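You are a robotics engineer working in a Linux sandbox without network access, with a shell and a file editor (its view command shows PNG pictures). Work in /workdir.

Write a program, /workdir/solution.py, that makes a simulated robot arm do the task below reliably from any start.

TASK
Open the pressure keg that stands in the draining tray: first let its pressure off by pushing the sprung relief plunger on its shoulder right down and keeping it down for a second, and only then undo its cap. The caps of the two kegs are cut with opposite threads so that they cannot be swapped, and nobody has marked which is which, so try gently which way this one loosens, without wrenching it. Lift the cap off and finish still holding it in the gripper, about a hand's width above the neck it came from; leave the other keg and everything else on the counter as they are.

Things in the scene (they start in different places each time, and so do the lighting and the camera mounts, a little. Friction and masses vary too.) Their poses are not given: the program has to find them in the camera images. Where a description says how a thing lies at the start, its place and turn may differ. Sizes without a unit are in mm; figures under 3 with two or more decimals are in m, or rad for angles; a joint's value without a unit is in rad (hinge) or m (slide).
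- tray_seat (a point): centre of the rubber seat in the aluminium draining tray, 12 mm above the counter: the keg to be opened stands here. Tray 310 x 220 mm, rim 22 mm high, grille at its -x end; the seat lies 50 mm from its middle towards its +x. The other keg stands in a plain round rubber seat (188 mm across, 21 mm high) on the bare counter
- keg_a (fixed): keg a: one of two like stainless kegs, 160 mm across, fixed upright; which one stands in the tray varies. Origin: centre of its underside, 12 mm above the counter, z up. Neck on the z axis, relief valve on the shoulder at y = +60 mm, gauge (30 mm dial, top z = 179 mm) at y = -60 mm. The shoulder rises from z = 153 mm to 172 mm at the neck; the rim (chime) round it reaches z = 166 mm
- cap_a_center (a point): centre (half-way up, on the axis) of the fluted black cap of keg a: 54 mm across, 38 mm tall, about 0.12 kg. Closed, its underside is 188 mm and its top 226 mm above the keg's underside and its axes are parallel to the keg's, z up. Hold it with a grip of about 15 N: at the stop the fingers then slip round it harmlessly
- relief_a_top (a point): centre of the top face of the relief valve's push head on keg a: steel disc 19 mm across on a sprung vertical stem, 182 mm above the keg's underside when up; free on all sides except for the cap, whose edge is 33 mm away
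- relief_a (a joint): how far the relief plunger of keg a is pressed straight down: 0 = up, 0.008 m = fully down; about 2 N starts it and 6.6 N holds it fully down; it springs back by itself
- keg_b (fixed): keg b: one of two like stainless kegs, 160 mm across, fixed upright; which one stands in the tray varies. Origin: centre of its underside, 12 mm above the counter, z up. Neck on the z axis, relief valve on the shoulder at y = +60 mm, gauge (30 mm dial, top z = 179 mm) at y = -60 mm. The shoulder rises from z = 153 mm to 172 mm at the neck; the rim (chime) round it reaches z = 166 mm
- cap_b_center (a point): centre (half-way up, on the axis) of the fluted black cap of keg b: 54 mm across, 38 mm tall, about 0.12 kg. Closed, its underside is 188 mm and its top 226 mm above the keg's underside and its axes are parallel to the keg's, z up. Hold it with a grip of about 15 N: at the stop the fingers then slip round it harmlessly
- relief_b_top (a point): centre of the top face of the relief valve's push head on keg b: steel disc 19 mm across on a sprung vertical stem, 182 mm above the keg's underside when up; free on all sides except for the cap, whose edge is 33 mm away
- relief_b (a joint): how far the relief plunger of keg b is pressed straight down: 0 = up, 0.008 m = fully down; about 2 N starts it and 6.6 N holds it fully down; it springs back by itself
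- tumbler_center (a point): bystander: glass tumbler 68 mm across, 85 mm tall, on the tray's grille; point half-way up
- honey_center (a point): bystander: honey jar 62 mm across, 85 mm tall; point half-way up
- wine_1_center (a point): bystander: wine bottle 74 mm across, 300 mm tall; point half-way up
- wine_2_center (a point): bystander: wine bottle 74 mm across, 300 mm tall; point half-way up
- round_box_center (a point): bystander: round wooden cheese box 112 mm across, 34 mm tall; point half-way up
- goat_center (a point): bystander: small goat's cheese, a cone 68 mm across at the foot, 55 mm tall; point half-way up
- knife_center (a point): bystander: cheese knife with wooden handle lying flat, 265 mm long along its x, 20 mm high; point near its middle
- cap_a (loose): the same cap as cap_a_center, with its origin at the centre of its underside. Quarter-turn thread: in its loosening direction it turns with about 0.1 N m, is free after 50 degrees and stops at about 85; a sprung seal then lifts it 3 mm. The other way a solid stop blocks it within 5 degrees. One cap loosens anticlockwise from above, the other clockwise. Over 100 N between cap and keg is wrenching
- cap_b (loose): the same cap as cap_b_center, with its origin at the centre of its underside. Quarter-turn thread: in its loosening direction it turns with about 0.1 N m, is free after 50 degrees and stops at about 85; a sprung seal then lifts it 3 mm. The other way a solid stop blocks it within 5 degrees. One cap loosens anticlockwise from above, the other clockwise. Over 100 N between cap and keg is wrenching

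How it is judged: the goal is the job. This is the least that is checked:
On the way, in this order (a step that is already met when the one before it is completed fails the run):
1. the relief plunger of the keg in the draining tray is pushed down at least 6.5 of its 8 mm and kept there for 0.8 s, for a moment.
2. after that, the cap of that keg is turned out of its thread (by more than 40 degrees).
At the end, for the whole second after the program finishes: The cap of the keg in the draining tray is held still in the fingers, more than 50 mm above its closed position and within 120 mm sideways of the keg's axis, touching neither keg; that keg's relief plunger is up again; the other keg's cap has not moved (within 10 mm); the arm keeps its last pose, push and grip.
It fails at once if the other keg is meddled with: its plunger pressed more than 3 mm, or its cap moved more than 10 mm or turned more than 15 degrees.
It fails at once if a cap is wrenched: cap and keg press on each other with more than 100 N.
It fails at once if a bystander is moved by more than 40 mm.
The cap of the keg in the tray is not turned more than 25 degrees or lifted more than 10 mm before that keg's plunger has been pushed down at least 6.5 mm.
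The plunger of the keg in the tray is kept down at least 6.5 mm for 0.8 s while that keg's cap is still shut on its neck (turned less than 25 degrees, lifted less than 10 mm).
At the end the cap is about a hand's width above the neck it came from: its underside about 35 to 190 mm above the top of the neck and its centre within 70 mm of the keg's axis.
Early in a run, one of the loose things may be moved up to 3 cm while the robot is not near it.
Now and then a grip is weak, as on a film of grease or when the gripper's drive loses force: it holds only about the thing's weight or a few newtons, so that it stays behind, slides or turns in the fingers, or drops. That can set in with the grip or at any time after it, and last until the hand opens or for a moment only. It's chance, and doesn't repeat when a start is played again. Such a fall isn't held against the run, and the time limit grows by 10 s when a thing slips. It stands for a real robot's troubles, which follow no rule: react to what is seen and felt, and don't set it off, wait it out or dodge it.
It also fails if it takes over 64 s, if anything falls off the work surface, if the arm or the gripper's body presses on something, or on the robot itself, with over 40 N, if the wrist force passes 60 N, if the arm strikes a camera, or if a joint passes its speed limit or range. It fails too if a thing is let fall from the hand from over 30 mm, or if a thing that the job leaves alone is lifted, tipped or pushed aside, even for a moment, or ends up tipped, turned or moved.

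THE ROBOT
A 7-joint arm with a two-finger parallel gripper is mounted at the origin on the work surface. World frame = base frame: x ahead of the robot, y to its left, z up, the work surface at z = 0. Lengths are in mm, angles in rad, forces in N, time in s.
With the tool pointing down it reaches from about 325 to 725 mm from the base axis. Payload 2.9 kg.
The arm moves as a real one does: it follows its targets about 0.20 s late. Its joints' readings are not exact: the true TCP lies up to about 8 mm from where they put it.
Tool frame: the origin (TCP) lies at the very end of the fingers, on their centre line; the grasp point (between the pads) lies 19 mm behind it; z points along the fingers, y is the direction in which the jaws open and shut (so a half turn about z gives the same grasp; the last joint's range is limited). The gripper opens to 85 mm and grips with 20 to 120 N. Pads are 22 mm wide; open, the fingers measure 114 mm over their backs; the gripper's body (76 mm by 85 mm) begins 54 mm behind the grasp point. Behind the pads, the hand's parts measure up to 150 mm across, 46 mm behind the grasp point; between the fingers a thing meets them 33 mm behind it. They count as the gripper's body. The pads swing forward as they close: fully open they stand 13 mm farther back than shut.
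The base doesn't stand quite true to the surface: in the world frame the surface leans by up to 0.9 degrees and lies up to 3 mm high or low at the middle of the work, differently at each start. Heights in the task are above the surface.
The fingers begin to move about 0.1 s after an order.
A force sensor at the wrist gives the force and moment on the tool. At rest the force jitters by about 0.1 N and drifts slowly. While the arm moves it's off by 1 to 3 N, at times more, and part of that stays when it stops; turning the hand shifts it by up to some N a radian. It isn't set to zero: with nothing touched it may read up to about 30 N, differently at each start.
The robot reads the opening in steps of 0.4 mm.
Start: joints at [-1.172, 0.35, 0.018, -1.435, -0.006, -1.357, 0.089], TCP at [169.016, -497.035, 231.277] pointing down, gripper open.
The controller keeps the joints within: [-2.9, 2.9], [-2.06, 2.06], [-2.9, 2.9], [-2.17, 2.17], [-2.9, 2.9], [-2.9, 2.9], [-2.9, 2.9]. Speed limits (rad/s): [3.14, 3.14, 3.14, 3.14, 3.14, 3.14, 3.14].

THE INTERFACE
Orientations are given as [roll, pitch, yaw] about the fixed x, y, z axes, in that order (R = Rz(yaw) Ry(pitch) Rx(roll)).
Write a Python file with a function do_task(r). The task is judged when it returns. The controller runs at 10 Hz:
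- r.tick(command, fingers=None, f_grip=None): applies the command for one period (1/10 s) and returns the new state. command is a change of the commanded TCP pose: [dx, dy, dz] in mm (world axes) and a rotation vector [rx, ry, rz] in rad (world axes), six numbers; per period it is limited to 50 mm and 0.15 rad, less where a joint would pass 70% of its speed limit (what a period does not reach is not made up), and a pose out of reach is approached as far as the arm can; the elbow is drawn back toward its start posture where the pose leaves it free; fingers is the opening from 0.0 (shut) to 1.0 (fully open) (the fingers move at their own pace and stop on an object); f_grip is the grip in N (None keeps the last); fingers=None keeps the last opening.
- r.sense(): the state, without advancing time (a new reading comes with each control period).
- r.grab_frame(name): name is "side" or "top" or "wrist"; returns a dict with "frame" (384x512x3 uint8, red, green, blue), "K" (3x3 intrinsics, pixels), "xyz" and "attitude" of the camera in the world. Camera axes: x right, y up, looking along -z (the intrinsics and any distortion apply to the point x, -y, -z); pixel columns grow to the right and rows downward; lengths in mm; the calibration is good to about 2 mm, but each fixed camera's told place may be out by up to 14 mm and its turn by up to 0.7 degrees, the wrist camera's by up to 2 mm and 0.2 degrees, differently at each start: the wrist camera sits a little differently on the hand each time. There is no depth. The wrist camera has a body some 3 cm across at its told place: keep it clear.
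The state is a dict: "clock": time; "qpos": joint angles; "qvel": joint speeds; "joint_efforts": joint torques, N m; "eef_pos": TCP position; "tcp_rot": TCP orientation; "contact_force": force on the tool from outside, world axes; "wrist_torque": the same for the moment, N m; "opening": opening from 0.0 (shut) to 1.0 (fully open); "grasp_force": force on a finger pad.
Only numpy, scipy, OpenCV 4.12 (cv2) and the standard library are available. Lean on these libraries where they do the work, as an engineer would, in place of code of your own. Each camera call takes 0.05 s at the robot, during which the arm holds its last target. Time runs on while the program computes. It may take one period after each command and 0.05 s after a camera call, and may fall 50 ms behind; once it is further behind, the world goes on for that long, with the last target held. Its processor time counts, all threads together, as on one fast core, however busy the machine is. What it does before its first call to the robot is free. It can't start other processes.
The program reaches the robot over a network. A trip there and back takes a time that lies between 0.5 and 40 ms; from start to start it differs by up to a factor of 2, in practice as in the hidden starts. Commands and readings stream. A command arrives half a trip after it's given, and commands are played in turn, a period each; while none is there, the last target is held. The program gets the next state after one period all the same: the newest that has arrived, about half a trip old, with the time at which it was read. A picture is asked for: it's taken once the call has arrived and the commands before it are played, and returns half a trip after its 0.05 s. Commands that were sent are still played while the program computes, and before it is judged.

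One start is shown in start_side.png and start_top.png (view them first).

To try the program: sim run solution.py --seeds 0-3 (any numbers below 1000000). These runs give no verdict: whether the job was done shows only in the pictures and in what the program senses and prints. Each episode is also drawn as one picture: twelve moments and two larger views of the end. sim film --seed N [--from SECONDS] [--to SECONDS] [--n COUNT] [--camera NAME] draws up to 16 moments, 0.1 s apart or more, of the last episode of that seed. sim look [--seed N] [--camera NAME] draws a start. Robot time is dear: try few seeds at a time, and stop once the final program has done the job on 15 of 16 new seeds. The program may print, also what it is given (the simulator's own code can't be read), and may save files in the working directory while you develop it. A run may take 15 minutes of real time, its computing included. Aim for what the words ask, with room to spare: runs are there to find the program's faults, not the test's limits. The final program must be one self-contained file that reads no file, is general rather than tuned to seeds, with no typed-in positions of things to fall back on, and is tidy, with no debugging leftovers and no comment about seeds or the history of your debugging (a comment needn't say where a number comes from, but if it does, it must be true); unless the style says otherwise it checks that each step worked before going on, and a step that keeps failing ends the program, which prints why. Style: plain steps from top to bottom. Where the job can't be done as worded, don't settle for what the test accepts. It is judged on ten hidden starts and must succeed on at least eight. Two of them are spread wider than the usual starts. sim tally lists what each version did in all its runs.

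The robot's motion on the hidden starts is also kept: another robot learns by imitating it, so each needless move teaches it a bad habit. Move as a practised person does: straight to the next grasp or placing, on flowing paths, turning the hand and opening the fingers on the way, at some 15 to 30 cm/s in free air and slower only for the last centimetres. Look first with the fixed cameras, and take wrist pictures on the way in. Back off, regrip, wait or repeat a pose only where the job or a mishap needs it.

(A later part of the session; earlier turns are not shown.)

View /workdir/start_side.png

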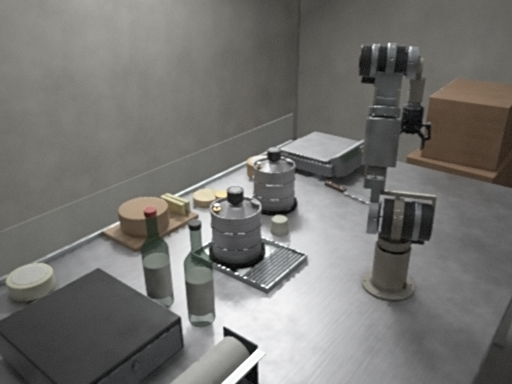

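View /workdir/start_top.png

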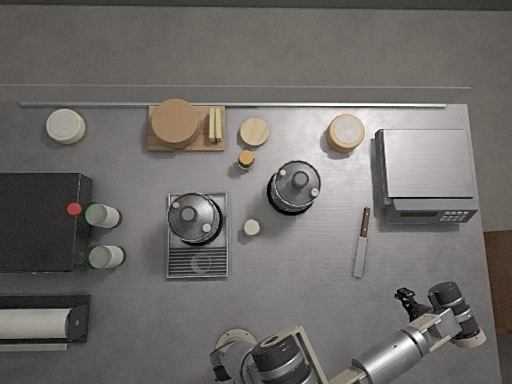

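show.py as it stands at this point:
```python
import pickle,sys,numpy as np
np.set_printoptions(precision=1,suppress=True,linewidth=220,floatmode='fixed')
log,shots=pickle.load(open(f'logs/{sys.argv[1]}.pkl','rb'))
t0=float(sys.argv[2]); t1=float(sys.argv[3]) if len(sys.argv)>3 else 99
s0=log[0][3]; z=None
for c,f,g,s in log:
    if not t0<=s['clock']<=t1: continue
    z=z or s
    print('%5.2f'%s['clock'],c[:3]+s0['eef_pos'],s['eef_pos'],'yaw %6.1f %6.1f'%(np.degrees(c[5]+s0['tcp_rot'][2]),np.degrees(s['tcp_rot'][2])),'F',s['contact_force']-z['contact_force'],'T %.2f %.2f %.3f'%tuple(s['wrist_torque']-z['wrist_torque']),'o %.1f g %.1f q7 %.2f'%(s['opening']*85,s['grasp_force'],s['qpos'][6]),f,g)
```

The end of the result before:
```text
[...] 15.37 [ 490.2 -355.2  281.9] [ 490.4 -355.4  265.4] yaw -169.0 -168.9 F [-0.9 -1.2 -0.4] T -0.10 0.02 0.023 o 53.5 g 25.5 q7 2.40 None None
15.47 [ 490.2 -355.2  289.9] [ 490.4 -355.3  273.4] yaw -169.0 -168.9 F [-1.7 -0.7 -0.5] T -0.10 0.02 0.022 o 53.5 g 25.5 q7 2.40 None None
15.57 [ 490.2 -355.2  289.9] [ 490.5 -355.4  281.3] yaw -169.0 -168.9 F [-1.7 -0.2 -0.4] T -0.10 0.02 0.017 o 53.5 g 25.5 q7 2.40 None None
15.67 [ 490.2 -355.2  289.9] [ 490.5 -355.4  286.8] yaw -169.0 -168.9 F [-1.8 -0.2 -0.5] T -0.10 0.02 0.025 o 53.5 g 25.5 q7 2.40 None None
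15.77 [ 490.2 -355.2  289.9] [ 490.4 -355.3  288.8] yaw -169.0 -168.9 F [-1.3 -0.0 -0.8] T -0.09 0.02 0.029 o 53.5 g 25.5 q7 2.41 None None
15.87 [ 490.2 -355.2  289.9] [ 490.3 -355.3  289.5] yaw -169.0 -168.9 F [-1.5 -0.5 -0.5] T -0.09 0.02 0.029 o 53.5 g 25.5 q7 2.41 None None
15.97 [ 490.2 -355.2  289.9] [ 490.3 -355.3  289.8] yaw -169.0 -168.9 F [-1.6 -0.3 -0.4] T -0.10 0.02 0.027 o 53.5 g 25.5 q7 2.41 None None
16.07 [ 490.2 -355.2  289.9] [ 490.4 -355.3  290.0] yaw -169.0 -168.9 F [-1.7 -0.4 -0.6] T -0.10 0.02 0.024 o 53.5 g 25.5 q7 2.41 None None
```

View /workdir/pics/film_6_0.png

```bash
cd /workdir; python3 - <<'E'
import pickle,cv2,numpy as np
rows=[]
for n in (0,1):
    log,shots=pickle.load(open(f'logs/{n}.pkl','rb'))
    w=[f['frame'][...,::-1] for k,f,s in shots if k=='wrist']
    rows.append(np.vstack([w[i] for i in (2,4,7,-1)]))
cv2.imwrite('m.png',np.hstack(rows))
E
python3 show.py 0 14.3 | cut -c1-150
```

View /workdir/m.png

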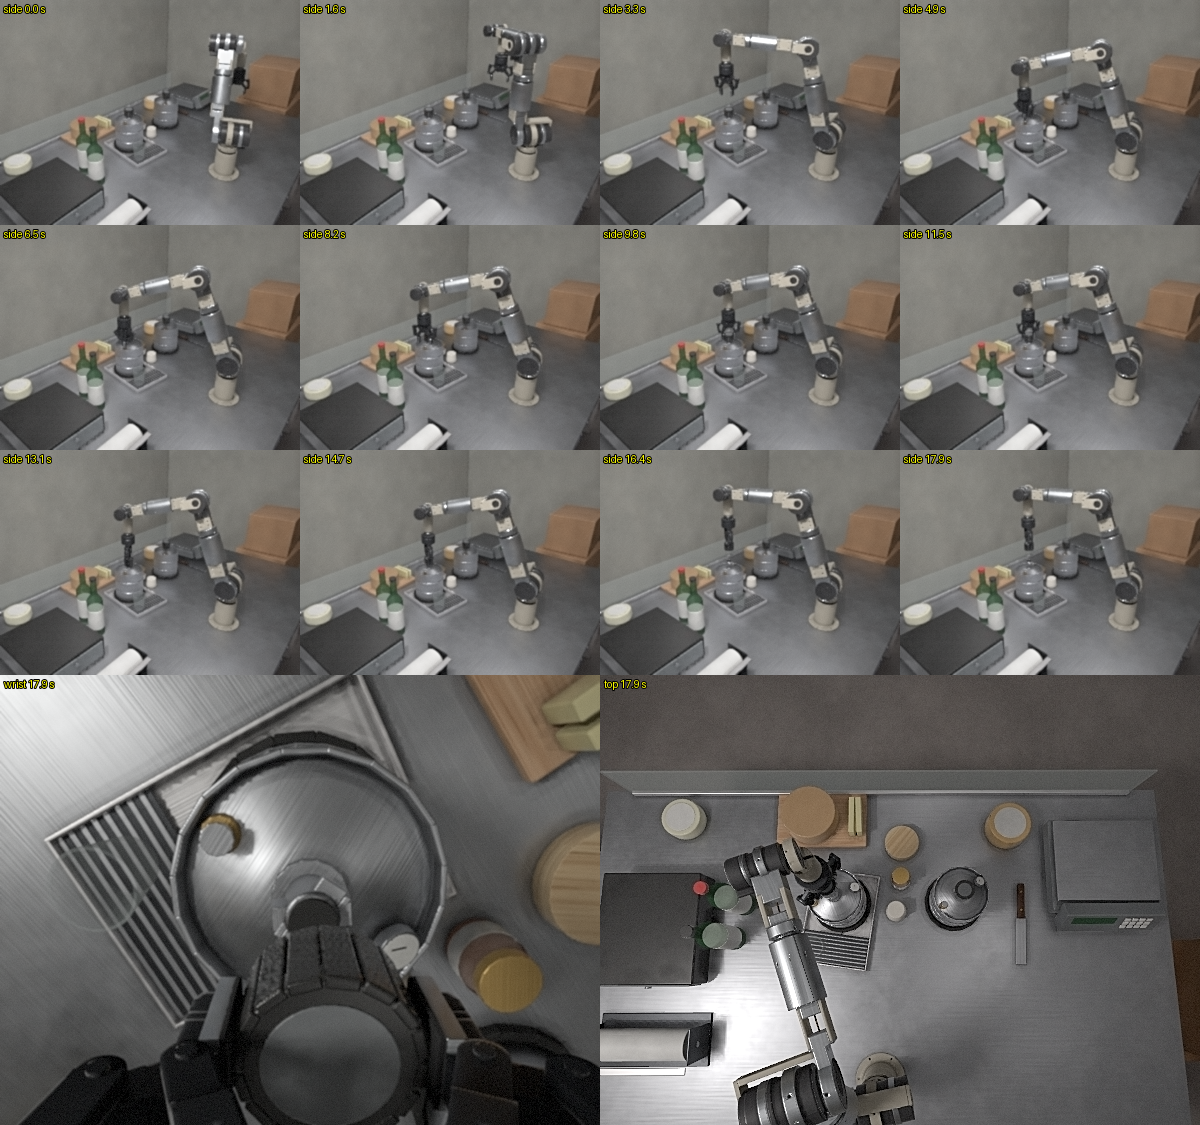

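```text
14.37 [548.0 122.0 206.9] [545.8 122.2 207.1] yaw   54.2   56.1 F [0.0 0.0 0.0] T 0.00 0.00 0.000 o 53.5 g 32.8 q7 -0.62 None None
14.47 [548.0 122.0 208.9] [545.6 122.3 207.4] yaw   54.2   55.3 F [-1.3 -0.5 -1.4] T -0.09 0.29 0.023 o 53.5 g 32.6 q7 -0.60 None None
14.57 [548.0 122.0 210.9] [545.3 122.4 208.7] yaw   54.2   55.0 F [-1.8 -0.6 -1.3] T -0.08 0.36 0.038 o 53.5 g 32.6 q7 -0.60 None None
14.67 [548.0 122.0 212.9] [545.3 122.3 210.2] yaw   54.2   54.9 F [-2.0 -0.5 -1.4] T -0.08 0.38 0.037 o 53.5 g 32.6 q7 -0.60 None None
14.77 [548.0 122.0 214.9] [545.2 122.3 211.9] yaw   54.2   54.8 F [-1.9 -0.4 -1.1] T -0.11 0.40 0.045 o 53.5 g 32.6 q7 -0.60 None None
14.87 [548.0 122.0 216.9] [545.2 122.1 213.7] yaw   54.2   54.7 F [-2.4 -0.9 -1.8] T -0.15 0.42 0.044 o 53.5 g 32.6 q7 -0.60 None None
14.97 [548.0 122.0 224.9] [545.1 121.9 215.5] yaw   54.2   54.7 F [-2.5 -1.1 -1.2] T -0.22 0.44 0.047 o 53.5 g 32.6 q7 -0.60 None None
15.07 [548.0 122.0 232.9] [544.5 120.4 218.7] yaw   54.2   55.2 F [-3.7 -2.6 -1.0] T -0.53 0.65 0.215 o 53.5 g 32.6 q7 -0.61 None None
15.17 [548.0 122.0 240.9] [545.3 119.3 224.9] yaw   54.2   54.7 F [-3.2 -2.8 -1.0] T -0.64 0.52 0.156 o 53.5 g 32.6 q7 -0.61 None None
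15.27 [548.0 122.0 248.9] [543.6 115.8 233.0] yaw   54.2   54.2 F [-5.8 -6.9 -0.3] T -1.26 1.09 0.139 o 53.5 g 32.7 q7 -0.61 None None
15.37 [548.0 122.0 256.9] [544.8 115.3 241.7] yaw   54.2   53.9 F [-5.3 -7.5 -0.1] T -1.27 1.07 0.143 o 53.5 g 32.7 q7 -0.61 None None
15.47 [548.0 122.0 264.9] [545.2 116.2 250.2] yaw   54.2   53.8 F [-5.7 -6.9 -0.1] T -1.26 1.08 0.140 o 53.5 g 32.7 q7 -0.60 None None
15.57 [548.0 122.0 272.9] [545.2 117.9 258.5] yaw   54.2   53.9 F [-5.3 -7.3  0.0] T -1.27 1.07 0.153 o 53.5 g 32.7 q7 -0.60 None None
15.67 [548.0 122.0 280.9] [544.9 120.0 266.7] yaw   54.2   54.1 F [-4.8 -6.5 -0.4] T -1.23 1.08 0.148 o 53.5 g 32.7 q7 -0.60 None None
15.77 [548.0 122.0 288.9] [545.1 119.8 274.8] yaw   54.2   54.0 F [-5.3 -7.1  0.1] T -1.28 1.07 0.148 o 53.5 g 32.7 q7 -0.60 None None
15.87 [548.0 122.0 296.9] [545.3 119.5 282.8] yaw   54.2   53.9 F [-5.2 -6.3 -0.4] T -1.25 1.08 0.146 o 53.5 g 32.7 q7 -0.60 None None
15.97 [548.0 122.0 296.9] [545.4 119.2 290.8] yaw   54.2   53.9 F [-5.6 -6.4 -0.2] T -1.26 1.07 0.152 o 53.5 g 32.7 q7 -0.60 None None
16.07 [548.0 122.0 296.9] [545.6 119.0 296.2] yaw   54.2   53.8 F [-5.3 -7.2  0.4] T -1.26 1.08 0.139 o 53.5 g 32.7 q7 -0.61 None None
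16.17 [548.0 122.0 296.9] [545.4 118.9 298.4] yaw   54.2   53.8 F [-5.8 -7.0  0.1] T -1.26 1.08 0.143 o 53.5 g 32.7 q7 -0.61 None None
16.27 [548.0 122.0 296.9] [545.3 118.9 299.4] yaw   54.2   53.8 F [-5.6 -7.2  0.1] T -1.25 1.08 0.144 o 53.5 g 32.7 q7 -0.61 None None
16.37 [548.0 122.0 296.9] [545.3 118.9 300.0] yaw   54.2   53.8 F [-5.7 -7.1  0.1] T -1.26 1.08 0.144 o 53.5 g 32.7 q7 -0.61 None None
16.47 [548.0 122.0 296.9] [545.3 118.9 300.3] yaw   54.2   53.8 F [-5.9 -6.9  0.0] T -1.26 1.08 0.145 o 53.5 g 32.7 q7 -0.61 None None
```

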